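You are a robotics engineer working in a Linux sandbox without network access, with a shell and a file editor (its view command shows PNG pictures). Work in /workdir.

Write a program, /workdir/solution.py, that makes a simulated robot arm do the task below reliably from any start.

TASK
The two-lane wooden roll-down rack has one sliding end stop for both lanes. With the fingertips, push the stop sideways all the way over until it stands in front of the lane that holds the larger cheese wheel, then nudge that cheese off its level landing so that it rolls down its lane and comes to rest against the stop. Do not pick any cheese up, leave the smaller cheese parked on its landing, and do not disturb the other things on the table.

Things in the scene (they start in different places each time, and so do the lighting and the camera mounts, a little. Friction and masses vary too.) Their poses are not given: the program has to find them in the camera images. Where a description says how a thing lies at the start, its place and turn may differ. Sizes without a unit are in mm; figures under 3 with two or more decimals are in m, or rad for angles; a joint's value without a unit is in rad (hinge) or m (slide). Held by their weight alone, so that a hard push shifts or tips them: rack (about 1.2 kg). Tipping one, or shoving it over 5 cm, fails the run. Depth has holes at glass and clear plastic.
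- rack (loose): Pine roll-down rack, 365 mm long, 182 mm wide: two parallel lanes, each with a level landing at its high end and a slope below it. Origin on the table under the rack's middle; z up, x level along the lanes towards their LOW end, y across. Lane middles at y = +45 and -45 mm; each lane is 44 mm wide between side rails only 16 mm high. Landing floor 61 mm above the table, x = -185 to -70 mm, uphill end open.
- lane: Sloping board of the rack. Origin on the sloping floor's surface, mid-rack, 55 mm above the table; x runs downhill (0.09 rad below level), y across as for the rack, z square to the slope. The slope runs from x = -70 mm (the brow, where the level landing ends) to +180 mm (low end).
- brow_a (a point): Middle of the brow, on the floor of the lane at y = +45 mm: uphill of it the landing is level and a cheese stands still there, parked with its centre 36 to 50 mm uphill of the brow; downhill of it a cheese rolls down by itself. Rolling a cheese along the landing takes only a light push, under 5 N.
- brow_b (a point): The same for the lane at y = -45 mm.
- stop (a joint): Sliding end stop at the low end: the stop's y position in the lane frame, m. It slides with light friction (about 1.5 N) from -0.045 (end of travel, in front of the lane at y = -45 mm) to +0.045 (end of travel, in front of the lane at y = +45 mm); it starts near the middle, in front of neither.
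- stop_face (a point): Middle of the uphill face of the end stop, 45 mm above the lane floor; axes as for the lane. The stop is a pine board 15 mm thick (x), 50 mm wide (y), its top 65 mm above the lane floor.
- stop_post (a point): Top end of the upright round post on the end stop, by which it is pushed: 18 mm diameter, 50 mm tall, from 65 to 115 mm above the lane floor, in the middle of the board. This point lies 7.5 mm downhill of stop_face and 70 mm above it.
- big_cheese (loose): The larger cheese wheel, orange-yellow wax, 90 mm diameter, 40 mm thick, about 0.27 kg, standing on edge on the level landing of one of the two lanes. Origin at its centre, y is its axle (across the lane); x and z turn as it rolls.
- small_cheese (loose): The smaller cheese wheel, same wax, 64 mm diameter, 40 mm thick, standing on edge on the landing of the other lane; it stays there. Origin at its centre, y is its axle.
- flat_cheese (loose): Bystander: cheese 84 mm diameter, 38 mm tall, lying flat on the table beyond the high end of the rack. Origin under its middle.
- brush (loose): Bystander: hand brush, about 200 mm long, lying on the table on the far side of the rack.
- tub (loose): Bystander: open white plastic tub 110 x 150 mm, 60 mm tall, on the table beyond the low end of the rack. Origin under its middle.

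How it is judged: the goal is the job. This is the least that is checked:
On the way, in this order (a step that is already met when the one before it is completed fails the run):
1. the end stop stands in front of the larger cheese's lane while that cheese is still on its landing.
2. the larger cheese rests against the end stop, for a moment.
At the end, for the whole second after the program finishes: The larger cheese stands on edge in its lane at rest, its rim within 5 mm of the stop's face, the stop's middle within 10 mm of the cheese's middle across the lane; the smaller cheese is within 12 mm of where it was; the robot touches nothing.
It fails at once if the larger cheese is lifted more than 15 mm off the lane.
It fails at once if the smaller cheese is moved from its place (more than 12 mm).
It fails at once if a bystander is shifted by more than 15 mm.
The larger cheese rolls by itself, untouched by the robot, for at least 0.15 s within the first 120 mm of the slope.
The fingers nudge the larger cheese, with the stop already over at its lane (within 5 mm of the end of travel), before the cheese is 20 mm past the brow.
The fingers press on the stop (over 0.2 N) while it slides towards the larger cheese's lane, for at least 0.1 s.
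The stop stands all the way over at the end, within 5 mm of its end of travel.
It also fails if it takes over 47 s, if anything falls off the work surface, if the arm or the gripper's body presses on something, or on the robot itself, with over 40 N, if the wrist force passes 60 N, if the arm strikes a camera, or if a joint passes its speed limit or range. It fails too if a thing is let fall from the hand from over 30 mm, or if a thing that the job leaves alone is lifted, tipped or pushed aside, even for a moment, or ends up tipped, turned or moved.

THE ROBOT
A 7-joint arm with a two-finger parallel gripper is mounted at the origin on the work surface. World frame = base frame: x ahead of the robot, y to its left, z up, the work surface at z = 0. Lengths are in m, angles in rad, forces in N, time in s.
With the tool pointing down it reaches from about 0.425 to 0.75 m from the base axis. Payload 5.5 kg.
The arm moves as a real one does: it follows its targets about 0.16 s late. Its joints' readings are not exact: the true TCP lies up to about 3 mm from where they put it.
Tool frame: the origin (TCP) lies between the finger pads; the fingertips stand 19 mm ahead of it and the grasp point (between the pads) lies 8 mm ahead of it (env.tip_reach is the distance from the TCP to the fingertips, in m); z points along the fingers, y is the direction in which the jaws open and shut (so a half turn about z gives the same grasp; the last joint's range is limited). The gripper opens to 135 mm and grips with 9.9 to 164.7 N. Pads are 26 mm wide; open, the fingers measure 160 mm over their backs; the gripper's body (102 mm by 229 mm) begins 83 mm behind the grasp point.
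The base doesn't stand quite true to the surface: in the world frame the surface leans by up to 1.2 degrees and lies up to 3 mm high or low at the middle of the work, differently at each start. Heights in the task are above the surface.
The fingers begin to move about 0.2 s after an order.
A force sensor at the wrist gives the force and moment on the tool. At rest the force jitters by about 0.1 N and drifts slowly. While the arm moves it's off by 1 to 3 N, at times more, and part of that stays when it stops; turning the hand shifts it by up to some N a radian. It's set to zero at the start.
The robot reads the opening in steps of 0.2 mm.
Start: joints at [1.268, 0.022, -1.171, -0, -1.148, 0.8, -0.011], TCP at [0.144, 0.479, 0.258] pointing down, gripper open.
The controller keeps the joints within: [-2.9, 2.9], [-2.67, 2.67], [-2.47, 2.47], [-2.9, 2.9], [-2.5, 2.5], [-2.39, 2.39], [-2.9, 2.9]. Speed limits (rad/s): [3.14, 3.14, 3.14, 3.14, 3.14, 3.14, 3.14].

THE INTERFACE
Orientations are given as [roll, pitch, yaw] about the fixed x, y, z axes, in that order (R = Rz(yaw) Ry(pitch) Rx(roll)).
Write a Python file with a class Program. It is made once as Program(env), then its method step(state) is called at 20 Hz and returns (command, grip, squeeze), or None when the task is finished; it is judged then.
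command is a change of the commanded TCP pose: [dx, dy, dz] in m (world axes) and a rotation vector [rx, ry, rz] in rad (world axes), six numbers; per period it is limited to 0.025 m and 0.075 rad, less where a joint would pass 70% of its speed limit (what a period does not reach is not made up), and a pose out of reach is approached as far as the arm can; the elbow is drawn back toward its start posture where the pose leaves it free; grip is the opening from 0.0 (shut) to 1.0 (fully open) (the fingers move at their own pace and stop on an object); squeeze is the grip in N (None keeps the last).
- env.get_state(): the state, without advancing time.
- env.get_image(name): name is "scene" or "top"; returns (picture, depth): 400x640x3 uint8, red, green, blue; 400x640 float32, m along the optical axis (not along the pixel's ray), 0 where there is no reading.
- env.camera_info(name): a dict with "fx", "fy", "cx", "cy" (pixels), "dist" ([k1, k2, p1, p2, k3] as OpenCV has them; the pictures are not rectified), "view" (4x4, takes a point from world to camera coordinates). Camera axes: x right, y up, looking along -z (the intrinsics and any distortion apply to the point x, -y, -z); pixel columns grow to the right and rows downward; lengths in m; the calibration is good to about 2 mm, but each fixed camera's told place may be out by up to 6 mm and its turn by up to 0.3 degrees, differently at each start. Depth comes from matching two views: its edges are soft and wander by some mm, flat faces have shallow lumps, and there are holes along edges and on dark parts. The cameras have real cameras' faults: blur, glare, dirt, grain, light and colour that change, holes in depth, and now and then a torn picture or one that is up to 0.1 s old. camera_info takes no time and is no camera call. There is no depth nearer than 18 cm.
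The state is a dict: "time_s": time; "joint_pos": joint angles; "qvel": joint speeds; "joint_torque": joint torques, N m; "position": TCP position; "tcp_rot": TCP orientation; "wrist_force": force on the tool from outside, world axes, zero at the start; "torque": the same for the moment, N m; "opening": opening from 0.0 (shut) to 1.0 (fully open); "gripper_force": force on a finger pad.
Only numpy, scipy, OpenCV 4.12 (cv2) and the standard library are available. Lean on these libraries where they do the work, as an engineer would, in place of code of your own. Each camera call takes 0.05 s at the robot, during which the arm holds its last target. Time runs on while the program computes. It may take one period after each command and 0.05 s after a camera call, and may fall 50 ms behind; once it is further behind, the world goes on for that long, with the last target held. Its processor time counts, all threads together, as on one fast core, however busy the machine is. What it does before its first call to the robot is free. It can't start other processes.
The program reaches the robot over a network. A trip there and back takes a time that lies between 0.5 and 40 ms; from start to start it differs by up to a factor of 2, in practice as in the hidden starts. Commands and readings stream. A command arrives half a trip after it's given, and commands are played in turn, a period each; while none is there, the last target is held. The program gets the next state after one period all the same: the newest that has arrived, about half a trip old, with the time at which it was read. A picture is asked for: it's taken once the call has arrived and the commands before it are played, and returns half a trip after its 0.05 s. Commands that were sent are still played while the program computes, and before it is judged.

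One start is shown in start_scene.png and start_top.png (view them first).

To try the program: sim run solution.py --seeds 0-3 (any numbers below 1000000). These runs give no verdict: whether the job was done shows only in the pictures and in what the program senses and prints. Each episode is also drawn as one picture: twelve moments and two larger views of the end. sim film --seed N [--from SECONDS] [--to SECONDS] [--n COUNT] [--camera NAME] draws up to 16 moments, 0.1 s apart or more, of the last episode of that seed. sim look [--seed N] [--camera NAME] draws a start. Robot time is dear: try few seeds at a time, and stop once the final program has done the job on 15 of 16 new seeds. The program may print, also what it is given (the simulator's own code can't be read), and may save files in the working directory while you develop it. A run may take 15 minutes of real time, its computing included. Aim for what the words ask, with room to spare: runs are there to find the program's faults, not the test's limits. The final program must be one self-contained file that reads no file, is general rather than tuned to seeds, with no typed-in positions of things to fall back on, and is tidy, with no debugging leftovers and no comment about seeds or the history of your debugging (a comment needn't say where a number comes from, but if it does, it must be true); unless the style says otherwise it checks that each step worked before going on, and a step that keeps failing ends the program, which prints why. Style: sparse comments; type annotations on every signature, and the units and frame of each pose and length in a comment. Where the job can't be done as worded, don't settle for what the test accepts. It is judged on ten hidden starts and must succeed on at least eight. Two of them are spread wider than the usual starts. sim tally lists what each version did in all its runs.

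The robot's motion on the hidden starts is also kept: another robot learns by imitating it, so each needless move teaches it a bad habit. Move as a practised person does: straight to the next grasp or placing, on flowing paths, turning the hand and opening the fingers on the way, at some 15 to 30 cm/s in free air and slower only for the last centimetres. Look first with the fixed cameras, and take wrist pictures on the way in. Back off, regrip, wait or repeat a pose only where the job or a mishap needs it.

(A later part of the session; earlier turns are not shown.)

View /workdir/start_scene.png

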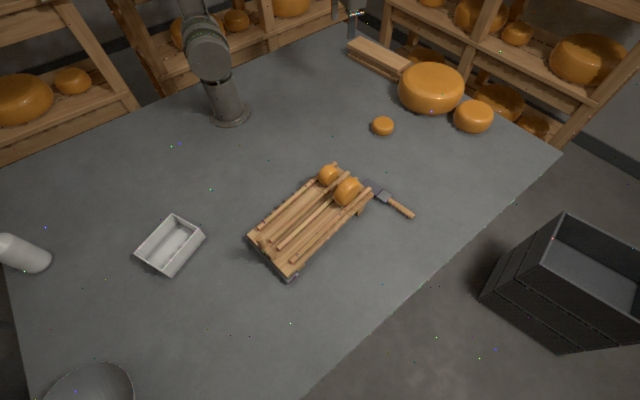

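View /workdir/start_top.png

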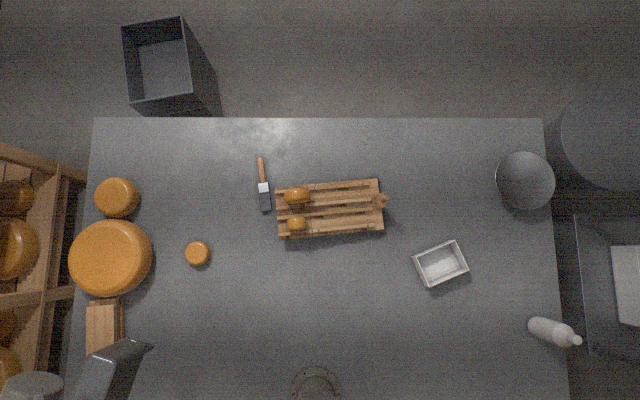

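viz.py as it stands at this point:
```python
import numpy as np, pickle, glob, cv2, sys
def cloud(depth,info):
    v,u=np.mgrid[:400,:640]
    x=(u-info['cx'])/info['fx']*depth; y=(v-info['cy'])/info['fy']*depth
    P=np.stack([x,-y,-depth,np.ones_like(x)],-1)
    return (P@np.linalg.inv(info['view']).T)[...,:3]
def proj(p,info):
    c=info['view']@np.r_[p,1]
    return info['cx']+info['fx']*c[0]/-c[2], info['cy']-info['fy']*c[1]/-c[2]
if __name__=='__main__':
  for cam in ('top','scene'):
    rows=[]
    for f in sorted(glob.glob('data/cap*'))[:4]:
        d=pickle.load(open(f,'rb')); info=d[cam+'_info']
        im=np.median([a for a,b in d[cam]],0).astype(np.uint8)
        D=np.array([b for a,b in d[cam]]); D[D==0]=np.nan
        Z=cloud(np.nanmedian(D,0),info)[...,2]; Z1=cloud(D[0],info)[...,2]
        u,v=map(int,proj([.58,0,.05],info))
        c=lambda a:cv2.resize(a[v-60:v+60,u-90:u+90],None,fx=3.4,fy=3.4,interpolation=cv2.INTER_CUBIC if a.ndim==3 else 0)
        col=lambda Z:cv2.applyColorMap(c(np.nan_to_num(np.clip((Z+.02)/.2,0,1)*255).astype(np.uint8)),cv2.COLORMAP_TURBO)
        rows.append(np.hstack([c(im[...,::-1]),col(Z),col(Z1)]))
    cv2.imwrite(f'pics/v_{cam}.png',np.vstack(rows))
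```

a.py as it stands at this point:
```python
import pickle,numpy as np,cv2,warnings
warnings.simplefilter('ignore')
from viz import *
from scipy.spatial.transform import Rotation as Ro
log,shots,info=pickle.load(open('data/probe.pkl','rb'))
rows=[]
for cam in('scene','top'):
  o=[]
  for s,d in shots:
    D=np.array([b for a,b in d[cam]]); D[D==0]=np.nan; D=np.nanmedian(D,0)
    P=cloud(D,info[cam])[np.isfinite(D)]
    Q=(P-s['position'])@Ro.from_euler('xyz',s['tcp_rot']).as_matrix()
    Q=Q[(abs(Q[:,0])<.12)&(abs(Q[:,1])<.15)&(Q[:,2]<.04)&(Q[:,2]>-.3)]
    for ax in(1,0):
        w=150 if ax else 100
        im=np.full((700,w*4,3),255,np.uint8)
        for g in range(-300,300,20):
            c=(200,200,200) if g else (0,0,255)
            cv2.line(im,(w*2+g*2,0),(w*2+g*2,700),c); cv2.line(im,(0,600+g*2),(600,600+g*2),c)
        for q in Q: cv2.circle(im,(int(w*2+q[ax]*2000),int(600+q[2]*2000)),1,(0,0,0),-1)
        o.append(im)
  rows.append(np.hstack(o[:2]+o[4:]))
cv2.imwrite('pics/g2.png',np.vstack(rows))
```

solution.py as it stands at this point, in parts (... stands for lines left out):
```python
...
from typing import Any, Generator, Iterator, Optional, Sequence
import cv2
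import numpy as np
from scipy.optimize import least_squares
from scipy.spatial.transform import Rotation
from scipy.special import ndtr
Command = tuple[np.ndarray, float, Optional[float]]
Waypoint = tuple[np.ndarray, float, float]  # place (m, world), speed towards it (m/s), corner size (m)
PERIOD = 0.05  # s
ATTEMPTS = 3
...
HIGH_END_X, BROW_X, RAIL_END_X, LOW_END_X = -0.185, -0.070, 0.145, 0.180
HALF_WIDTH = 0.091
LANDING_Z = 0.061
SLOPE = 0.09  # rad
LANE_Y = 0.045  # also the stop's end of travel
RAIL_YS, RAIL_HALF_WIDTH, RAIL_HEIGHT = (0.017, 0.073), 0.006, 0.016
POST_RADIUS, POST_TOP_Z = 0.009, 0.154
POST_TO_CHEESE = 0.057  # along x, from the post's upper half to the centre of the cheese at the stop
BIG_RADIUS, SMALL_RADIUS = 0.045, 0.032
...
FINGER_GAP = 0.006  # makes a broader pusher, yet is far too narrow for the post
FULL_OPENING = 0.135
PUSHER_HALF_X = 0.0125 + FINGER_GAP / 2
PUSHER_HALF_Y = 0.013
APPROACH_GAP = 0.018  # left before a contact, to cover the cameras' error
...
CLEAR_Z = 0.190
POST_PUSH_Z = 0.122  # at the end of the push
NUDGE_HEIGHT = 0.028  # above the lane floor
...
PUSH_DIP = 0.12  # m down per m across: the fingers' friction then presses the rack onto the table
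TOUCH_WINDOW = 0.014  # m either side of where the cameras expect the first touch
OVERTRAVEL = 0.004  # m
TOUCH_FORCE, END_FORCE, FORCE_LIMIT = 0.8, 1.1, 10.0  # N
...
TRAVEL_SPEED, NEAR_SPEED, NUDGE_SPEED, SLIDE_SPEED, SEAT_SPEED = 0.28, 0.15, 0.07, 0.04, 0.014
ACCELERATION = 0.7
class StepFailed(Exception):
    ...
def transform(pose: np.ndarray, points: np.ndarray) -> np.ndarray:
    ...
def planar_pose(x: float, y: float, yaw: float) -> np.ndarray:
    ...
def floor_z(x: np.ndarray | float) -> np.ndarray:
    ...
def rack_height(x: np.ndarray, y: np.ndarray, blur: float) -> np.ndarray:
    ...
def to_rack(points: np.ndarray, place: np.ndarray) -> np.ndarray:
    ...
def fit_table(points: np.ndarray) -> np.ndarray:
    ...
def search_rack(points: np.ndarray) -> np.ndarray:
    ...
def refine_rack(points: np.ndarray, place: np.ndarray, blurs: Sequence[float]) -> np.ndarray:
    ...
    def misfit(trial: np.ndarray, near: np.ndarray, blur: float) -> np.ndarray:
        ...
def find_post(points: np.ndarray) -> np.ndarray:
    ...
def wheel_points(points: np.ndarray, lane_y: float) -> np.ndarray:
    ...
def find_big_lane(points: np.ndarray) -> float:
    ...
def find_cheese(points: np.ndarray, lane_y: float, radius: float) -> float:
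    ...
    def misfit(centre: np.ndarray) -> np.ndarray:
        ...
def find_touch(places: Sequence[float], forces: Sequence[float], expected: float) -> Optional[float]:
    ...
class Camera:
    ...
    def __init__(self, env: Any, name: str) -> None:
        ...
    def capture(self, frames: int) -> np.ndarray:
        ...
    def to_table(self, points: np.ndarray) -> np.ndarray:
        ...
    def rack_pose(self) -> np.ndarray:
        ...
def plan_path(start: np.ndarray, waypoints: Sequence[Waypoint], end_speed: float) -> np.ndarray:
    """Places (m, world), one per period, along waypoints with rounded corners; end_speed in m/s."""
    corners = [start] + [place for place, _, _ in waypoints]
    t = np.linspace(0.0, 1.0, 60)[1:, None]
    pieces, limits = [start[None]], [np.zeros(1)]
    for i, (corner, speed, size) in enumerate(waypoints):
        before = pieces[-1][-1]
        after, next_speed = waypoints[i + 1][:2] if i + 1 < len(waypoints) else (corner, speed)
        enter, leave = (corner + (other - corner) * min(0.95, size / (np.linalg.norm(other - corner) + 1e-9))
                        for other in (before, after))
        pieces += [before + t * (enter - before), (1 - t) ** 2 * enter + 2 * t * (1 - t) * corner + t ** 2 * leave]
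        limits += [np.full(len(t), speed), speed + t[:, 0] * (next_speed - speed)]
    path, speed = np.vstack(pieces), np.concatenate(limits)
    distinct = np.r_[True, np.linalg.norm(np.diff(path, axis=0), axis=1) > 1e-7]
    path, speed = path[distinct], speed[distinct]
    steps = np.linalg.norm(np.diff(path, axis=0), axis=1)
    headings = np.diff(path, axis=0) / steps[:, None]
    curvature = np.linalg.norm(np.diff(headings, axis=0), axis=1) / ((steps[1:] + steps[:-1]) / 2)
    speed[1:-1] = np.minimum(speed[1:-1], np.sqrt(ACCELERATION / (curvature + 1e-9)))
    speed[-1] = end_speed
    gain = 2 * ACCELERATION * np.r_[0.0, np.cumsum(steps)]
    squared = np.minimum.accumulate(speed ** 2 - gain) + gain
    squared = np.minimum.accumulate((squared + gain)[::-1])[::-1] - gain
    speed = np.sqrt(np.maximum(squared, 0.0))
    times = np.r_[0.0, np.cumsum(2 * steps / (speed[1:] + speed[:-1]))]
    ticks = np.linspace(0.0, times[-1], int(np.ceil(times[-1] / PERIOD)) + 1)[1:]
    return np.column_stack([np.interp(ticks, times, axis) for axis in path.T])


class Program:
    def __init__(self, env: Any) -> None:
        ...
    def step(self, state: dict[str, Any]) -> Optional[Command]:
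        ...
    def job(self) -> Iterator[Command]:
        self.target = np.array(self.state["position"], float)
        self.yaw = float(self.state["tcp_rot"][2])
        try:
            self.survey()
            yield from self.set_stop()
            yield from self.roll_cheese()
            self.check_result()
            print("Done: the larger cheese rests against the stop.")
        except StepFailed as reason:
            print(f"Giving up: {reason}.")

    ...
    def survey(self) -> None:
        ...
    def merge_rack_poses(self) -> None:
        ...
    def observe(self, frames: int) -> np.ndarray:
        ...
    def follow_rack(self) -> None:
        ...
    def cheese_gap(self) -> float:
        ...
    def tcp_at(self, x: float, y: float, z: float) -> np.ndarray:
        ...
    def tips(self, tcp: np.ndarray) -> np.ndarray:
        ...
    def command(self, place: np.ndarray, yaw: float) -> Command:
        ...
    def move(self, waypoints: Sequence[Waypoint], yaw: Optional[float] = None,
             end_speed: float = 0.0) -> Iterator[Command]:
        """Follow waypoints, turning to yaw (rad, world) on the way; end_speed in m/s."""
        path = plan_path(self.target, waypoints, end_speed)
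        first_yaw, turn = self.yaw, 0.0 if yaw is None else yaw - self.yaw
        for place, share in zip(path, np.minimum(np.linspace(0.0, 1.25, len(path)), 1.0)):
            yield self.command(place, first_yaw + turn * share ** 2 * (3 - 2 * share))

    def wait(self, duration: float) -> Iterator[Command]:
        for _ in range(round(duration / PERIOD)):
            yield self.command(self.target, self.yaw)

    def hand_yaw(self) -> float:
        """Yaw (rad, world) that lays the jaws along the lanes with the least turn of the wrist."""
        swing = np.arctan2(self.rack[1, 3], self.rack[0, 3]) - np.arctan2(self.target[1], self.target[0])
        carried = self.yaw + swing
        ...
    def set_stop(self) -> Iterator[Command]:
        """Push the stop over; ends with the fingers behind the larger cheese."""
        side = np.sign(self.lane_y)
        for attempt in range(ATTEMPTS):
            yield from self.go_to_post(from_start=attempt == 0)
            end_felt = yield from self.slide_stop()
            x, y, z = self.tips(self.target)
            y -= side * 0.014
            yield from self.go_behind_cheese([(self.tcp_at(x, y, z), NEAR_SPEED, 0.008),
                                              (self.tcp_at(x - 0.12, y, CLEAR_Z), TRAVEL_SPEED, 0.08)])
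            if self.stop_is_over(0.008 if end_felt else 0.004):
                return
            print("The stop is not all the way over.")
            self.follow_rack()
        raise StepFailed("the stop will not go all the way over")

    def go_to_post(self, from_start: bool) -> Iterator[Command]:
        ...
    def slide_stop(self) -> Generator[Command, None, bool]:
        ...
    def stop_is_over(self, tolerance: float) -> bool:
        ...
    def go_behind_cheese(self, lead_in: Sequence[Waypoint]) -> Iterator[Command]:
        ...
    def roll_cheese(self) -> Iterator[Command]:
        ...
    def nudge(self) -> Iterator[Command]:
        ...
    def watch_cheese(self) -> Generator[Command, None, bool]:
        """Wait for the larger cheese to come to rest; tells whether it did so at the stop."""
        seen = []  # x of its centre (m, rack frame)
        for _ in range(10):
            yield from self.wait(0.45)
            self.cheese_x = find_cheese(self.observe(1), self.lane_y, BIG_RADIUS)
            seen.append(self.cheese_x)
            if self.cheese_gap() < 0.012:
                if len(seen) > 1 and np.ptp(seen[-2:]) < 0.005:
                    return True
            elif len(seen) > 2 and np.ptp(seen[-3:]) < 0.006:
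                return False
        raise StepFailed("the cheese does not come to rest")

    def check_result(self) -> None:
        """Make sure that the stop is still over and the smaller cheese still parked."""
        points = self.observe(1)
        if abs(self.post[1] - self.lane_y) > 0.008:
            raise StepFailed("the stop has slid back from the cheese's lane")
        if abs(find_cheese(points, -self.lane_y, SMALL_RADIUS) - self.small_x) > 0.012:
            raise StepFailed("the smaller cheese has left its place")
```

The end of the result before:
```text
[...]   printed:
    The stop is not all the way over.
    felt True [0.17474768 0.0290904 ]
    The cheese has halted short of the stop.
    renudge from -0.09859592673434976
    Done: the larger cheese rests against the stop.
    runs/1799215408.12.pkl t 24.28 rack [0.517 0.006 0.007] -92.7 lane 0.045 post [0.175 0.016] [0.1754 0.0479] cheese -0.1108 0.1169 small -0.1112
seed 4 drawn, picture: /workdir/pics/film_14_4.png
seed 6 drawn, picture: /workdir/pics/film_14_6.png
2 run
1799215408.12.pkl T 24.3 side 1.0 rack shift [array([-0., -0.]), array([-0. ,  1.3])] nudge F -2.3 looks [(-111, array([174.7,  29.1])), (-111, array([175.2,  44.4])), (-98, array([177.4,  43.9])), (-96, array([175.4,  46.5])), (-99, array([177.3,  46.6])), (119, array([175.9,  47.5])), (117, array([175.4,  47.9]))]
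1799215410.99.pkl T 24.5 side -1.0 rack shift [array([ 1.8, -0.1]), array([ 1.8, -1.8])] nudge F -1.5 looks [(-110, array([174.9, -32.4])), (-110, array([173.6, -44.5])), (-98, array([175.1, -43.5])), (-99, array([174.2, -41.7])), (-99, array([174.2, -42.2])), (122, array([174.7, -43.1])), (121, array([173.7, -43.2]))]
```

```bash
cd /workdir; cat > a.py <<'E'
import pickle,glob,numpy as np,cv2
from viz import proj
np.set_printoptions(suppress=True,linewidth=220,precision=1)
rows=[]
for f in glob.glob('data/settle*'):
    ims,R,lane,info=pickle.load(open(f,'rb'))
    u,v=map(int,proj((R@[.115,lane,.09,1])[:3],info))
    C=[im[v-28:v+28,u-28:u+28] for t,im in ims]; t=np.array([t for t,im in ims]); t-=t[0]
    g=lambda c:(c[...,0].astype(np.float32)-c[...,2])/(c.sum(-1).astype(np.float32)+1)
    ref=np.median([g(c) for c in C[-8:]],0).astype(np.float32)
    T=ref[18:38,18:38]; out=[]
    for c in C:
        m=cv2.matchTemplate(cv2.resize(g(c),None,fx=6,fy=6,interpolation=2),cv2.resize(ref,None,fx=6,fy=6,interpolation=2)[84:252,84:252],cv2.TM_CCOEFF_NORMED)
        out.append(np.hypot(*(np.array(cv2.minMaxLoc(m)[3])-84))/6*3.3)
    print(t[:24]); print(np.array(out))
    rows+= [np.hstack([cv2.resize(c[...,::-1],None,fx=3.5,fy=3.5,interpolation=2) for c in C[k:k+9]]) for k in(0,9)]
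cv2.imwrite('pics/s.png',np.vstack(rows))
E
python3 a.py
```

View /workdir/pics/s.png

```text
[0.  0.1 0.2 0.2 0.3 0.4 0.5 0.6 0.7 0.7 0.8 0.9 1.  1.1 1.1 1.2 1.3 1.4 1.5 1.6 1.6 1.7 1.8 1.9]
[56.5 35.7  0.   0.5  0.5  0.   0.   0.   0.   0.   0.5  0.   0.5  0.   0.   0.   0.   0.   0.   0.   0.5  0.   0.   0.   0.   0.5  0.   0.   0.   0.   0.   0.5  0.   0.5  0.   0. ]
[0.  0.1 0.2 0.2 0.3 0.4 0.5 0.5 0.6 0.7 0.8 0.8 0.9 1.  1.  1.1 1.2 1.3 1.3 1.4 1.5 1.6 1.6 1.7]
[56.8 50.3 23.9  1.7  0.   0.   0.   0.   0.   0.   0.   0.   0.   0.   0.   0.   0.   0.   0.   0.   0.   0.   0.   0.   0.   0.   0.   0.   0.   0.   0.   0.   0.   0.   0.   0. ]
```

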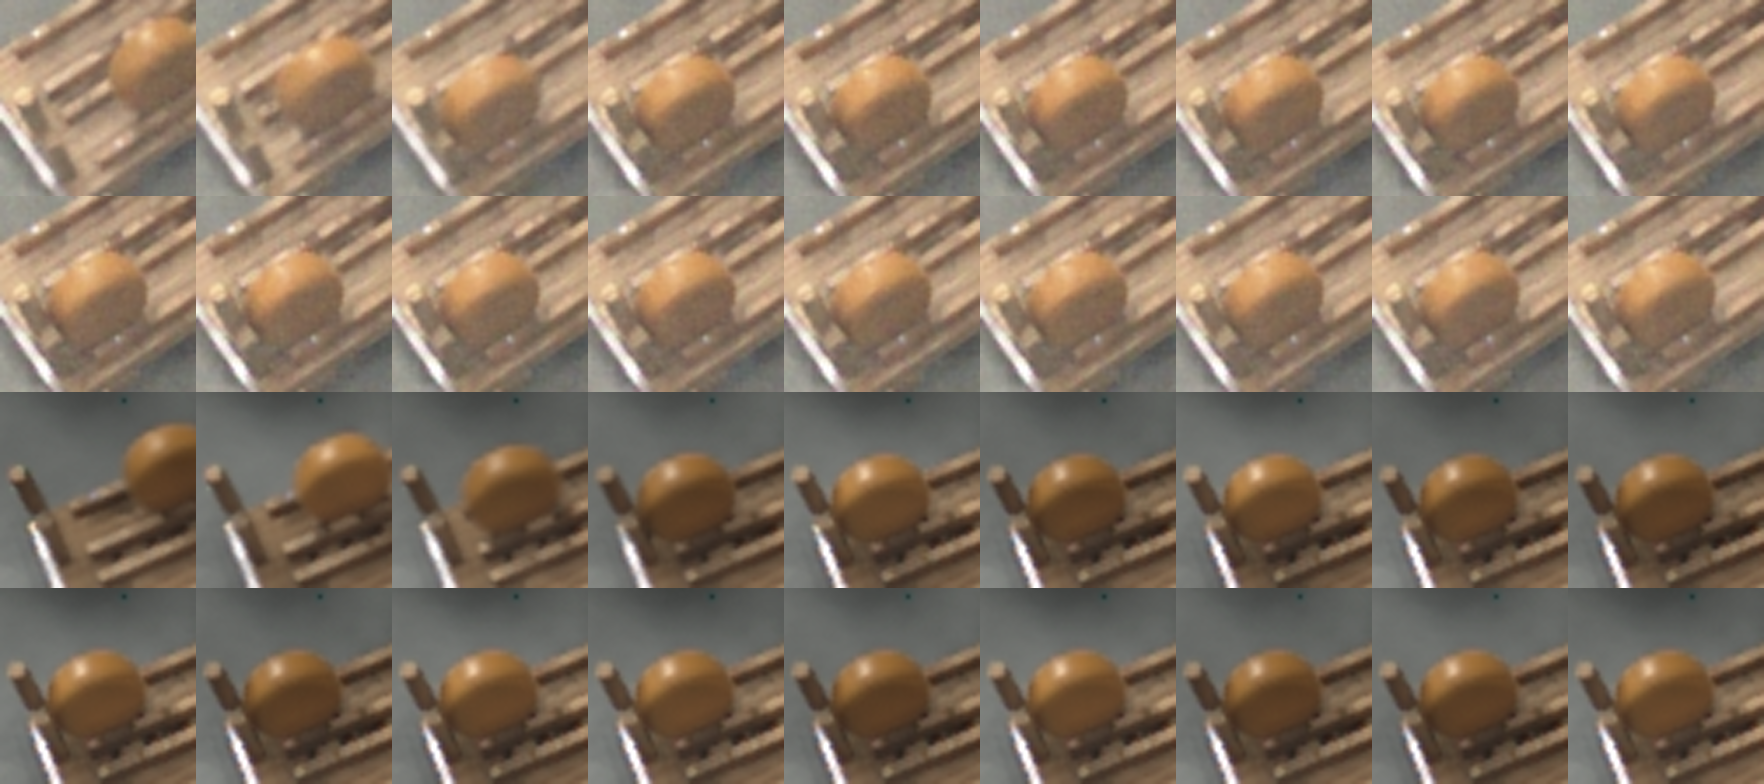

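```bash
cd /workdir; python3 - <<'E'
s=open('solution.py').read()
def rep(a,b):
    global s
    assert s.count(a)==1,a
    s=s.replace(a,b)
rep("    corners = [start] + [place for place, _, _ in waypoints]\n","")
rep('''        for _ in range(10):
            yield from self.wait(0.45)
            self.cheese_x = find_cheese(self.observe(1), self.lane_y, BIG_RADIUS)
''','''        for _ in range(12):
            yield from self.wait(0.3)
            try:
                self.cheese_x = find_cheese(self.observe(1), self.lane_y, BIG_RADIUS)
            except StepFailed:
                continue
''')
rep('"the cheese does not come to rest"','"the cheese is not seen to come to rest"')
rep('''            print("Done: the larger cheese rests against the stop.")
''','')
s=s[:s.index("    def check_result")]+'''    def check_result(self) -> None:
        """Make sure that the stop is still over and the smaller cheese still parked, and report."""
        points = self.observe(3)
        stop_offset = abs(self.post[1] - self.lane_y)
        small_shift = abs(find_cheese(points, -self.lane_y, SMALL_RADIUS) - self.small_x)
        if stop_offset > 0.008:
            raise StepFailed("the stop has slid back from the cheese's lane")
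        if small_shift > 0.012:
            raise StepFailed("the smaller cheese has left its place")
        print(f"Done. As seen: stop {1000 * stop_offset:.0f} mm off its lane, "
              f"cheese {1000 * self.cheese_gap():.0f} mm from the stop, "
              f"smaller cheese {1000 * small_shift:.0f} mm from its place.")
'''
rep('''            if self.stop_is_over(0.008 if end_felt else 0.004):
                return
''','''            if self.stop_is_over(0.008 if end_felt else 0.004):
                print(f"The stop is over ({'felt and seen' if end_felt else 'seen'}).")
                return
''')
rep('''    steps = np.linalg.norm(np.diff(path, axis=0), axis=1)
''','''
    # Limit the acceleration, first round the corners and then along the path.
    steps = np.linalg.norm(np.diff(path, axis=0), axis=1)
''')
rep("    def wait(self, duration: float) -> Iterator[Command]:\n",'    def wait(self, duration: float) -> Iterator[Command]:\n        """Hold still for duration (s)."""\n')
open('solution.py','w').write(s)
E
cat > stress.py <<'E'
import pickle,glob,numpy as np,solution as S,copy
np.set_printoptions(suppress=True,precision=1,linewidth=200)
rng=np.random.default_rng(0)
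class Env:
    tip_reach=.019
    def __init__(s,d,G,tear=False): s.d=d; s.G=G; s.i={'top':0,'scene':0}; s.tear=tear; s.q={n:[r for t,m,r in d['ims'] if m==n and t==0][:3] for n in s.i}
    def camera_info(s,n): i=dict(s.d['info'][n]); i['view']=i['view']@np.linalg.inv(s.G); return i
    def get_image(s,n):
        s.i[n]+=1; a,b=s.q[n][s.i[n]%3]
        if s.tear and s.i[n]==1: b=b.copy(); b[200:]=np.roll(b[200:],15,1)
        return a,b
worst=0
for f in sorted(glob.glob('runs/*'))[:6]:
    d=pickle.load(open(f,'rb')); p0=S.Program(Env(d,np.eye(4))); p0.survey()
    for k in range(7):
        c=p0.rack[:2,3]; new=np.array([rng.uniform(.42,.68),rng.uniform(-.2,.2)]); a=rng.uniform(-np.pi,np.pi) if k>3 else rng.uniform(-.6,.6)
        G=S.planar_pose(*new,a)@S.planar_pose(*-c,0)
        p=S.Program(Env(d,G,k%2)); p.target=np.array([.144,.479,.257]); p.yaw=-1.863
        try: p.survey()
        except S.StepFailed as e: print('FAIL',e,new,a); continue
        err=(np.linalg.inv(G@p0.rack)@p.rack@[.177,0,.13,1]-[.177,0,.13,1])[:3]*1e3
        P=[];Y=[]
        for c_ in p.go_to_post(True): P.append(p.target); Y.append(p.yaw)
        P=np.array(P); T=np.array([p.tips(q) for q in P])
        dpost=np.hypot(np.maximum(abs(T[:,0]-p.post[0])-.0155,0),np.maximum(abs(T[:,1]-p.post[1])-.013,0))-.009
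        dpost=np.hypot(np.maximum(dpost,0),np.maximum(T[:,2]-.154,0))
        over=(abs(T[:,0]+.115)<.07)&(abs(T[:,1])<.09)
        q7=np.arctan2(P[:,1],P[:,0])-np.array(Y)-np.pi
        print('%4.0f'%np.degrees(a),'err',err,p.lane_y==p0.lane_y,(p.post-p0.post)*1e3,'cheese %.1f'%((p.cheese_x-p0.cheese_x)*1e3),'| T %.1f vmax %.2f rmin %.2f post clr %.0f cheese clr %.0f q7 %.1f'%(len(P)*.05,np.linalg.norm(np.diff(P,axis=0),axis=1).max()*20,np.hypot(*P[:,:2].T).min(),dpost.min()*1e3,(T[over,2].min()-.151)*1e3 if over.any() else 99,abs(q7).max()))
E
python3 stress.py; cat solution.py
```

```text
"""Slide the rack's end stop in front of the larger cheese, then nudge that cheese down its lane.

Lengths are in m, angles in rad, forces in N, times in s. Frames:
  world: the robot's base frame.
  table: z = 0 on the work surface as one camera sees it, x and y nearly as in the world.
  rack:  origin on the table under the rack's middle, x towards the low end, y across, z up.
A pose is a 4x4 matrix that takes points from its frame to the world.
"""
from typing import Any, Generator, Iterator, Optional, Sequence

import cv2
import numpy as np
from scipy.optimize import least_squares
from scipy.spatial.transform import Rotation
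from scipy.special import ndtr

Command = tuple[np.ndarray, float, Optional[float]]
Waypoint = tuple[np.ndarray, float, float]  # place (m, world), speed towards it (m/s), corner size (m)

PERIOD = 0.05  # s
ATTEMPTS = 3

# The rack and what is on it (m, rack frame).
HIGH_END_X, BROW_X, RAIL_END_X, LOW_END_X = -0.185, -0.070, 0.145, 0.180
HALF_WIDTH = 0.091
LANDING_Z = 0.061
SLOPE = 0.09  # rad
LANE_Y = 0.045  # also the stop's end of travel
RAIL_YS, RAIL_HALF_WIDTH, RAIL_HEIGHT = (0.017, 0.073), 0.006, 0.016
POST_RADIUS, POST_TOP_Z = 0.009, 0.154
POST_TO_CHEESE = 0.057  # along x, from the post's upper half to the centre of the cheese at the stop
BIG_RADIUS, SMALL_RADIUS = 0.045, 0.032

# The hand (m). Its jaws lie along the lanes throughout.
FINGER_GAP = 0.006  # makes a broader pusher, yet is far too narrow for the post
FULL_OPENING = 0.135
PUSHER_HALF_X = 0.0125 + FINGER_GAP / 2
PUSHER_HALF_Y = 0.013
APPROACH_GAP = 0.018  # left before a contact, to cover the cameras' error

# Fingertip heights (m, rack frame).
CLEAR_Z = 0.190
POST_PUSH_Z = 0.122  # at the end of the push
NUDGE_HEIGHT = 0.028  # above the lane floor

# Pushing the stop.
PUSH_DIP = 0.12  # m down per m across: the fingers' friction then presses the rack onto the table
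TOUCH_WINDOW = 0.014  # m either side of where the cameras expect the first touch
OVERTRAVEL = 0.004  # m
TOUCH_FORCE, END_FORCE, FORCE_LIMIT = 0.8, 1.1, 10.0  # N

# Speeds (m/s) and acceleration (m/s^2).
TRAVEL_SPEED, NEAR_SPEED, NUDGE_SPEED, SLIDE_SPEED, SEAT_SPEED = 0.28, 0.15, 0.07, 0.04, 0.014
ACCELERATION = 0.7


class StepFailed(Exception):
    """A step of the job could not be done; the message says why."""


def transform(pose: np.ndarray, points: np.ndarray) -> np.ndarray:
    """Apply a 4x4 pose to one point or to rows of points (m)."""
    return points @ pose[:3, :3].T + pose[:3, 3]


def planar_pose(x: float, y: float, yaw: float) -> np.ndarray:
    """Pose from a shift (m) and a turn (rad) in the parent frame's xy plane."""
    pose = np.eye(4)
    pose[:3, :3] = Rotation.from_euler("z", yaw).as_matrix()
    pose[:2, 3] = x, y
    return pose


def floor_z(x: np.ndarray | float) -> np.ndarray:
    """Height of the lane floor at x (m, rack frame)."""
    return LANDING_Z - SLOPE * np.maximum(x - BROW_X, 0.0)


def rack_height(x: np.ndarray, y: np.ndarray, blur: float) -> np.ndarray:
    """Height of the bare rack over x, y, its edges softened by blur (all m, rack frame)."""
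    rails = sum(ndtr((RAIL_HALF_WIDTH - abs(abs(y) - rail)) / blur) for rail in RAIL_YS)
    top = floor_z(x) + RAIL_HEIGHT * rails * ndtr((RAIL_END_X - x) / blur)
    return top * ndtr((HALF_WIDTH - abs(y)) / blur) * ndtr(np.minimum(x - HIGH_END_X, LOW_END_X - x) / blur)


def to_rack(points: np.ndarray, place: np.ndarray) -> np.ndarray:
    """Points (m) from the table frame to the rack frame; place is the rack's x, y, yaw on the table."""
    return transform(np.linalg.inv(planar_pose(*place)), points)


def fit_table(points: np.ndarray) -> np.ndarray:
    """Pose of the table frame, from world points (m) within the arm's reach."""
    near = points[(abs(points[:, 2]) < 0.05) & (np.hypot(points[:, 0], points[:, 1]) < 0.8)][::5]
    if len(near) < 500:
        raise StepFailed("the table is not in the depth picture")
    design = np.c_[near[:, :2], np.ones(len(near))]
    flat = np.ones(len(near), bool)
    for tolerance in (0.02, 0.012, 0.008, 0.006, 0.006):
        plane = np.linalg.lstsq(design[flat], near[flat, 2], rcond=None)[0]
        flat = abs(design @ plane - near[:, 2]) < tolerance
    pose = np.eye(4)
    pose[:3, :3] = Rotation.from_rotvec([plane[1], -plane[0], 0.0]).as_matrix()
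    pose[2, 3] = plane[2]
    return pose


def search_rack(points: np.ndarray) -> np.ndarray:
    """The rack's rough x, y (m) and yaw (rad) in the table frame, by matching a height map."""
    cell, half = 0.01, 23
    corner = points[:, :2].min(axis=0) - half * cell
    index = np.round((points[:, :2] - corner) / cell).astype(int)
    heights = np.zeros(index.max(axis=0) + half + 1, np.float32)
    heights[index[:, 0], index[:, 1]] = np.clip(points[:, 2], 0.0, LANDING_Z + RAIL_HEIGHT)
    u, v = np.mgrid[-half:half + 1, -half:half + 1] * cell
    matches = []
    for yaw in np.radians(np.arange(0, 360, 10)):
        x, y = np.cos(yaw) * u + np.sin(yaw) * v, np.cos(yaw) * v - np.sin(yaw) * u
        window = (abs(x) < LOW_END_X + 0.03) & (abs(y) < HALF_WIDTH + 0.03)
        template = rack_height(x, y, cell).astype(np.float32)
        cost = cv2.matchTemplate(heights, template, cv2.TM_SQDIFF, mask=window.astype(np.uint8))
        lowest, _, (column, row), _ = cv2.minMaxLoc(cost)
        matches.append((lowest, *(corner + (np.array([row, column]) + half) * cell), yaw))
    return np.array(min(matches)[1:])


def refine_rack(points: np.ndarray, place: np.ndarray, blurs: Sequence[float]) -> np.ndarray:
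    """Improve the rack's x, y (m) and yaw (rad) in the table frame by fitting its shape to points."""
    def misfit(trial: np.ndarray, near: np.ndarray, blur: float) -> np.ndarray:
        x, y, z = to_rack(near, trial).T
        return rack_height(x, y, blur) - z

    for blur in blurs:
        x, y, z = to_rack(points, place).T
        near = points[(abs(x) < LOW_END_X + 0.04) & (abs(y) < HALF_WIDTH + 0.03) & (z < 0.09)]
        if len(near) < 1000:
            raise StepFailed("too little of the rack is in view")
        fit = least_squares(misfit, place, args=(near, blur), loss="soft_l1", f_scale=0.004, ftol=1e-4)
        place = fit.x
    if np.median(abs(fit.fun)) > 0.008:
        raise StepFailed("nothing in view has the rack's shape")
    return place


def find_post(points: np.ndarray) -> np.ndarray:
    """x, y of the upper half of the stop's post, from points (m, rack frame)."""
    x, y, z = points.T
    post = points[(abs(x - LOW_END_X) < 0.025) & (abs(y) < LANE_Y + 0.025) & (abs(z - POST_TOP_Z) < 0.025)]
    if len(post) < 6:
        raise StepFailed("the stop's post is not in view")
    return post[:, :2].mean(axis=0)


def wheel_points(points: np.ndarray, lane_y: float) -> np.ndarray:
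    """Those points that lie on the upper rim of the wheel in the lane at lane_y (m, rack frame)."""
    x, y, z = points.T
    height = z - floor_z(x)
    rim = points[(abs(y - lane_y) < 0.012) & (x > HIGH_END_X) & (x < RAIL_END_X + 0.005)
                 & (height > 0.04) & (height < 2 * BIG_RADIUS + 0.015)]
    if len(rim) < 20:
        raise StepFailed("no cheese is in view in one of the lanes")
    return rim


def find_big_lane(points: np.ndarray) -> float:
    """y of the lane that holds the larger cheese, from points (m, rack frame)."""
    tops = {lane: np.percentile(wheel_points(points, lane)[:, 2], 85) for lane in (-LANE_Y, LANE_Y)}
    if abs(tops[LANE_Y] - tops[-LANE_Y]) < BIG_RADIUS - SMALL_RADIUS:
        raise StepFailed("the two cheeses cannot be told apart")
    return max(tops, key=tops.get)


def find_cheese(points: np.ndarray, lane_y: float, radius: float) -> float:
    """x of the centre of the wheel that stands in the lane at lane_y (all m, rack frame)."""
    x, _, z = wheel_points(points, lane_y).T

    def misfit(centre: np.ndarray) -> np.ndarray:
        return np.hypot(x - centre[0], z - floor_z(centre[0]) - radius) - radius

    return float(least_squares(misfit, [np.median(x)], loss="cauchy", f_scale=0.004).x[0])


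def find_touch(places: Sequence[float], forces: Sequence[float], expected: float) -> Optional[float]:
    """The place near expected (m along a push) where the force (N) steps up, if it does."""
    best, touch = 0.0, None
    for i in range(3, len(forces) - 1):
        if abs(places[i] - expected) < TOUCH_WINDOW:
            rise = np.mean(forces[i:]) - np.mean(forces[:i])
            score = rise ** 2 * i * (len(forces) - i)
            if rise > TOUCH_FORCE and score > best:
                best, touch = score, (places[i - 1] + places[i]) / 2
    return touch


class Camera:
    """A fixed depth camera. Each has its own mounting error, so each keeps its own idea of the rack."""

    def __init__(self, env: Any, name: str) -> None:
        self.env, self.name = env, name
        info = env.camera_info(name)
        matrix = np.array([[info["fx"], 0, info["cx"]], [0, info["fy"], info["cy"]], [0, 0, 1]])
        pixels = np.stack(np.meshgrid(np.arange(640.0), np.arange(400.0)), axis=-1).reshape(-1, 1, 2)
        x, y = cv2.undistortPoints(pixels, matrix, np.asarray(info["dist"], float)).reshape(-1, 2).T
        pose = np.linalg.inv(info["view"])
        self.eye = pose[:3, 3]  # m, world
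        self.rays = np.c_[x, -y, -np.ones_like(x)] @ pose[:3, :3].T  # world, per m of depth
        self.table = np.eye(4)  # pose of the table frame
        self.place = np.zeros(3)  # the rack's x, y (m) and yaw (rad), table frame

    def capture(self, frames: int) -> np.ndarray:
        """Points (m, world) on and just over the table ahead of the robot, the median of some frames."""
        depths = [self.env.get_image(self.name)[1].ravel() for _ in range(frames)]
        depth = np.median(depths, axis=0) if frames > 1 else depths[0]
        low = np.flatnonzero((depth > 0) & (abs(self.eye[2] + depth * self.rays[:, 2] - 0.08) < 0.14))
        points = self.eye + depth[low, None] * self.rays[low]
        return points[(points[:, 0] > 0.2) & (np.hypot(points[:, 0], points[:, 1]) < 0.95)]

    def to_table(self, points: np.ndarray) -> np.ndarray:
        """Points (m) from the world to the table frame."""
        return transform(np.linalg.inv(self.table), points)

    def rack_pose(self) -> np.ndarray:
        """Pose of the rack frame in the world, as this camera has it."""
        return self.table @ planar_pose(*self.place)


def plan_path(start: np.ndarray, waypoints: Sequence[Waypoint], end_speed: float) -> np.ndarray:
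    """Places (m, world), one per period, along waypoints with rounded corners; end_speed in m/s."""
    t = np.linspace(0.0, 1.0, 60)[1:, None]
    pieces, limits = [start[None]], [np.zeros(1)]
    for i, (corner, speed, size) in enumerate(waypoints):
        before = pieces[-1][-1]
        after, next_speed = waypoints[i + 1][:2] if i + 1 < len(waypoints) else (corner, speed)
        enter, leave = (corner + (other - corner) * min(0.95, size / (np.linalg.norm(other - corner) + 1e-9))
                        for other in (before, after))
        pieces += [before + t * (enter - before), (1 - t) ** 2 * enter + 2 * t * (1 - t) * corner + t ** 2 * leave]
        limits += [np.full(len(t), speed), speed + t[:, 0] * (next_speed - speed)]
    path, speed = np.vstack(pieces), np.concatenate(limits)
    distinct = np.r_[True, np.linalg.norm(np.diff(path, axis=0), axis=1) > 1e-7]
    path, speed = path[distinct], speed[distinct]

    # Limit the acceleration, first round the corners and then along the path.
    steps = np.linalg.norm(np.diff(path, axis=0), axis=1)
    headings = np.diff(path, axis=0) / steps[:, None]
    curvature = np.linalg.norm(np.diff(headings, axis=0), axis=1) / ((steps[1:] + steps[:-1]) / 2)
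    speed[1:-1] = np.minimum(speed[1:-1], np.sqrt(ACCELERATION / (curvature + 1e-9)))
    speed[-1] = end_speed
    gain = 2 * ACCELERATION * np.r_[0.0, np.cumsum(steps)]
    squared = np.minimum.accumulate(speed ** 2 - gain) + gain
    squared = np.minimum.accumulate((squared + gain)[::-1])[::-1] - gain
    speed = np.sqrt(np.maximum(squared, 0.0))
    times = np.r_[0.0, np.cumsum(2 * steps / (speed[1:] + speed[:-1]))]
    ticks = np.linspace(0.0, times[-1], int(np.ceil(times[-1] / PERIOD)) + 1)[1:]
    return np.column_stack([np.interp(ticks, times, axis) for axis in path.T])


class Program:
    def __init__(self, env: Any) -> None:
        self.env = env
        self.scene = Camera(env, "scene")
        self.cameras = (Camera(env, "top"), self.scene)
        self.state: dict[str, Any] = {}
        self.target = np.zeros(3)  # commanded TCP place (m, world)
        self.yaw = 0.0  # commanded TCP yaw (rad, world)
        self.rack = np.eye(4)  # pose of the rack frame in the world
        self.scene_error = np.eye(4)  # takes the scene camera's rack pose to self.rack
        self.lane_y = 0.0  # the larger cheese's lane (m, rack frame)
        self.cheese_x = 0.0  # the larger cheese's centre (m, rack frame)
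        self.small_x = 0.0  # the smaller cheese's centre at the start (m, rack frame)
        self.post = np.zeros(2)  # x, y of the post (m, rack frame)
        self.commands = self.job()

    def step(self, state: dict[str, Any]) -> Optional[Command]:
        self.state = state
        return next(self.commands, None)

    def job(self) -> Iterator[Command]:
        self.target = np.array(self.state["position"], float)
        self.yaw = float(self.state["tcp_rot"][2])
        try:
            self.survey()
            yield from self.set_stop()
            yield from self.roll_cheese()
            self.check_result()
        except StepFailed as reason:
            print(f"Giving up: {reason}.")

    # Looking

    def survey(self) -> None:
        """Find the rack, the cheeses and the post."""
        for attempt in range(1, ATTEMPTS + 1):
            try:
                clouds = []
                for camera in self.cameras:
                    points = camera.capture(3)
                    camera.table = fit_table(points)
                    clouds.append(camera.to_table(points))
                rough = search_rack(np.vstack(clouds))
                for camera, cloud in zip(self.cameras, clouds):
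                    camera.place = refine_rack(cloud, rough, (0.012, 0.004))
                points = np.vstack([to_rack(cloud, camera.place) for camera, cloud in zip(self.cameras, clouds)])
                self.lane_y = find_big_lane(points)
                self.cheese_x = find_cheese(points, self.lane_y, BIG_RADIUS)
                self.small_x = find_cheese(points, -self.lane_y, SMALL_RADIUS)
                self.post = find_post(points)
                self.merge_rack_poses()
                return
            except StepFailed:
                if attempt == ATTEMPTS:
                    raise

    def merge_rack_poses(self) -> None:
        """Average the cameras' rack poses, so that their mounting errors partly cancel."""
        poses = np.array([camera.rack_pose() for camera in self.cameras])
        self.rack[:3, :3] = Rotation.from_matrix(poses[:, :3, :3]).mean().as_matrix()
        self.rack[:3, 3] = poses[:, :3, 3].mean(axis=0)
        self.scene_error = self.rack @ np.linalg.inv(self.scene.rack_pose())

    def observe(self, frames: int) -> np.ndarray:
        """Fresh points (m, rack frame) from the camera that sees under the arm; updates the post."""
        for attempt in range(1, ATTEMPTS + 1):
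            try:
                cloud = self.scene.to_table(self.scene.capture(frames))
                place = refine_rack(cloud, self.scene.place, (0.004,))
                points = to_rack(cloud, place)
                self.post = find_post(points)
                self.scene.place = place
                return points
            except StepFailed:
                if attempt == ATTEMPTS:
                    raise
                frames = 3

    def follow_rack(self) -> None:
        """After a mishap, aim at the rack where it was last seen."""
        self.rack = self.scene_error @ self.scene.rack_pose()

    def cheese_gap(self) -> float:
        """Distance (m) from the larger cheese's rim to the stop's face, as last seen."""
        return self.post[0] - POST_TO_CHEESE - self.cheese_x

    # Moving

    def tcp_at(self, x: float, y: float, z: float) -> np.ndarray:
        """TCP place (m, world) that puts the fingertips at x, y, z (m, rack frame)."""
        return transform(self.rack, np.array([x, y, z])) + [0.0, 0.0, self.env.tip_reach]

    def tips(self, tcp: np.ndarray) -> np.ndarray:
        """Fingertip place (m, rack frame) for a TCP place (m, world)."""
        return transform(np.linalg.inv(self.rack), tcp - np.array([0.0, 0.0, self.env.tip_reach]))

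    def command(self, place: np.ndarray, yaw: float) -> Command:
        """The command that takes the TCP target to place (m, world) and yaw (rad, world)."""
        change = np.r_[place - self.target, 0.0, 0.0, yaw - self.yaw]
        self.target, self.yaw = place, yaw
        return change, FINGER_GAP / FULL_OPENING, None

    def move(self, waypoints: Sequence[Waypoint], yaw: Optional[float] = None,
             end_speed: float = 0.0) -> Iterator[Command]:
        """Follow waypoints, turning to yaw (rad, world) on the way; end_speed in m/s."""
        path = plan_path(self.target, waypoints, end_speed)
        first_yaw, turn = self.yaw, 0.0 if yaw is None else yaw - self.yaw
        for place, share in zip(path, np.minimum(np.linspace(0.0, 1.25, len(path)), 1.0)):
            yield self.command(place, first_yaw + turn * share ** 2 * (3 - 2 * share))

    def wait(self, duration: float) -> Iterator[Command]:
        """Hold still for duration (s)."""
        for _ in range(round(duration / PERIOD)):
            yield self.command(self.target, self.yaw)

    def hand_yaw(self) -> float:
        """Yaw (rad, world) that lays the jaws along the lanes with the least turn of the wrist."""
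        swing = np.arctan2(self.rack[1, 3], self.rack[0, 3]) - np.arctan2(self.target[1], self.target[0])
        carried = self.yaw + swing
        across = np.arctan2(self.rack[1, 1], self.rack[0, 1])
        return float(carried + (across - carried + np.pi / 2) % np.pi - np.pi / 2)

    # The job's steps

    def set_stop(self) -> Iterator[Command]:
        """Push the stop over; ends with the fingers behind the larger cheese."""
        side = np.sign(self.lane_y)
        for attempt in range(ATTEMPTS):
            yield from self.go_to_post(from_start=attempt == 0)
            end_felt = yield from self.slide_stop()
            x, y, z = self.tips(self.target)
            y -= side * 0.014
            yield from self.go_behind_cheese([(self.tcp_at(x, y, z), NEAR_SPEED, 0.008),
                                              (self.tcp_at(x - 0.12, y, CLEAR_Z), TRAVEL_SPEED, 0.08)])
            if self.stop_is_over(0.008 if end_felt else 0.004):
                print(f"The stop is over ({'felt and seen' if end_felt else 'seen'}).")
                return
            print("The stop is not all the way over.")
            self.follow_rack()
        raise StepFailed("the stop will not go all the way over")

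    def go_to_post(self, from_start: bool) -> Iterator[Command]:
        """Come down beside the post and start moving towards it."""
        side = np.sign(self.lane_y)
        x = self.post[0]
        y = self.post[1] - side * (POST_RADIUS + PUSHER_HALF_Y + APPROACH_GAP)
        z = POST_PUSH_Z + PUSH_DIP * (LANE_Y - POST_RADIUS - PUSHER_HALF_Y - side * y)
        here = self.tips(self.target)
        above = self.tcp_at(x + 0.06 * np.sign(here[0] - x), y, CLEAR_Z)
        if from_start:
            # Swing round the base: a straight line could pass too close to it.
            middle = (self.target + above) / 2
            middle[:2] *= (np.hypot(*self.target[:2]) + np.hypot(*above[:2])) / 2 / np.hypot(*middle[:2])
            lead_in = (middle, TRAVEL_SPEED, 0.3)
        else:
            lead_in = (self.tcp_at(here[0], here[1], CLEAR_Z), NEAR_SPEED, 0.02)
        yield from self.move([lead_in, (above, TRAVEL_SPEED, 0.05),
                              (self.tcp_at(x, y - side * 0.006, z), NEAR_SPEED, 0.008),
                              (self.tcp_at(x, y + side * 0.003, z), SLIDE_SPEED, 0.0)],
                             self.hand_yaw(), SLIDE_SPEED)

    def slide_stop(self) -> Generator[Command, None, bool]:
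        """Push the post to its end of travel; tells whether that end was felt.

        The rack slides on the table almost as easily as the stop does on the rack, so the push is
        measured out from the first touch and cannot shove the rack far if the end goes unfelt.
        """
        side = np.sign(self.lane_y)
        across, up = side * self.rack[:3, 1], self.rack[:3, 2]
        travel = LANE_Y - side * self.post[1]
        expected = side * self.post[1] - POST_RADIUS - PUSHER_HALF_Y
        places, forces = [], []  # fingertips along the push (m, rack frame); the post's reaction (N)
        while True:
            place = side * self.tips(self.state["position"])[1]
            force = self.state["wrist_force"] @ (up - across) / np.sqrt(2)
            places.append(place)
            forces.append(force)
            if force > forces[0] + FORCE_LIMIT:
                return False
            touch = find_touch(places, forces, expected)
            if touch is None:
                touch = max(place, expected) if place < expected + TOUCH_WINDOW else expected
            sliding = [f for p, f in zip(places, forces) if p > touch]
            if len(sliding) > 4 and place > touch + travel - 0.004 and force > np.median(sliding) + END_FORCE:
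                return True
            remaining = touch + travel - side * self.tips(self.target)[1]
            if remaining < -OVERTRAVEL:
                return False
            speed = np.clip(remaining / 0.25, SEAT_SPEED, SLIDE_SPEED)
            yield self.command(self.target + (across - PUSH_DIP * up) * speed * PERIOD, self.yaw)

    def stop_is_over(self, tolerance: float) -> bool:
        """Whether the stop is seen within tolerance (m) of its end of travel; looks twice if in doubt."""
        for frames in (1, 5):
            self.observe(frames)
            if LANE_Y - np.sign(self.lane_y) * self.post[1] < tolerance:
                return True
        return False

    def go_behind_cheese(self, lead_in: Sequence[Waypoint]) -> Iterator[Command]:
        """Pass over the larger cheese and come down in its lane, uphill of it."""
        x = self.cheese_x - BIG_RADIUS - PUSHER_HALF_X - APPROACH_GAP
        z = float(floor_z(x)) + NUDGE_HEIGHT
        yield from self.move([*lead_in, (self.tcp_at(x, self.lane_y, CLEAR_Z), TRAVEL_SPEED, 0.05),
                              (self.tcp_at(x, self.lane_y, z), NEAR_SPEED, 0.0)])

    def roll_cheese(self) -> Iterator[Command]:
        """Nudge the larger cheese over the brow and see it come to rest against the stop."""
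        for attempt in range(ATTEMPTS):
            if attempt:
                self.follow_rack()
                yield from self.go_behind_cheese([])
            yield from self.nudge()
            if (yield from self.watch_cheese()):
                return
            print("The cheese has halted short of the stop.")
        raise StepFailed("the cheese will not roll down to the stop")

    def nudge(self) -> Iterator[Command]:
        """Push the cheese along its lane, rising with its rim at the end so that it leaves rolling."""
        push = min(max(BROW_X + 0.015 - self.cheese_x, 0.025), self.cheese_gap() - 0.005)
        x = self.cheese_x + push - BIG_RADIUS - PUSHER_HALF_X
        z = float(floor_z(x)) + NUDGE_HEIGHT
        rise = min(push, 0.026)
        yield from self.move([(self.tcp_at(x - rise, self.lane_y, z), NUDGE_SPEED, 0.012),
                              (self.tcp_at(x, self.lane_y, z + rise), 1.4 * NUDGE_SPEED, 0.01),
                              (self.tcp_at(x, self.lane_y, CLEAR_Z), NEAR_SPEED, 0.0)])

    def watch_cheese(self) -> Generator[Command, None, bool]:
        """Wait for the larger cheese to come to rest; tells whether it did so at the stop."""
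        seen = []  # x of its centre (m, rack frame)
        for _ in range(12):
            yield from self.wait(0.3)
            try:
                self.cheese_x = find_cheese(self.observe(1), self.lane_y, BIG_RADIUS)
            except StepFailed:
                continue
            seen.append(self.cheese_x)
            if self.cheese_gap() < 0.012:
                if len(seen) > 1 and np.ptp(seen[-2:]) < 0.005:
                    return True
            elif len(seen) > 2 and np.ptp(seen[-3:]) < 0.006:
                return False
        raise StepFailed("the cheese is not seen to come to rest")

    def check_result(self) -> None:
        """Make sure that the stop is still over and the smaller cheese still parked, and report."""
        points = self.observe(3)
        stop_offset = abs(self.post[1] - self.lane_y)
        small_shift = abs(find_cheese(points, -self.lane_y, SMALL_RADIUS) - self.small_x)
        if stop_offset > 0.008:
            raise StepFailed("the stop has slid back from the cheese's lane")
        if small_shift > 0.012:
            raise StepFailed("the smaller cheese has left its place")
        print(f"Done. As seen: stop {1000 * stop_offset:.0f} mm off its lane, "
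              f"cheese {1000 * self.cheese_gap():.0f} mm from the stop, "
              f"smaller cheese {1000 * small_shift:.0f} mm from its place.")
Traceback (most recent call last):
  File "/workdir/stress.py", line 14, in <module>
    d=pickle.load(open(f,'rb')); p0=S.Program(Env(d,np.eye(4))); p0.survey()
                                                                 ~~~~~~~~~^^
  File "/workdir/solution.py", line 295, in survey
    points = camera.capture(3)
  File "/workdir/solution.py", line 211, in capture
    depths = [self.env.get_image(self.name)[1].ravel() for _ in range(frames)]
              ~~~~~~~~~~~~~~~~~~^^^^^^^^^^^
  File "/workdir/stress.py", line 9, in get_image
    s.i[n]+=1; a,b=s.q[n][s.i[n]%3]
                   ~~~~~~^^^^^^^^^^
IndexError: list index out of range
```

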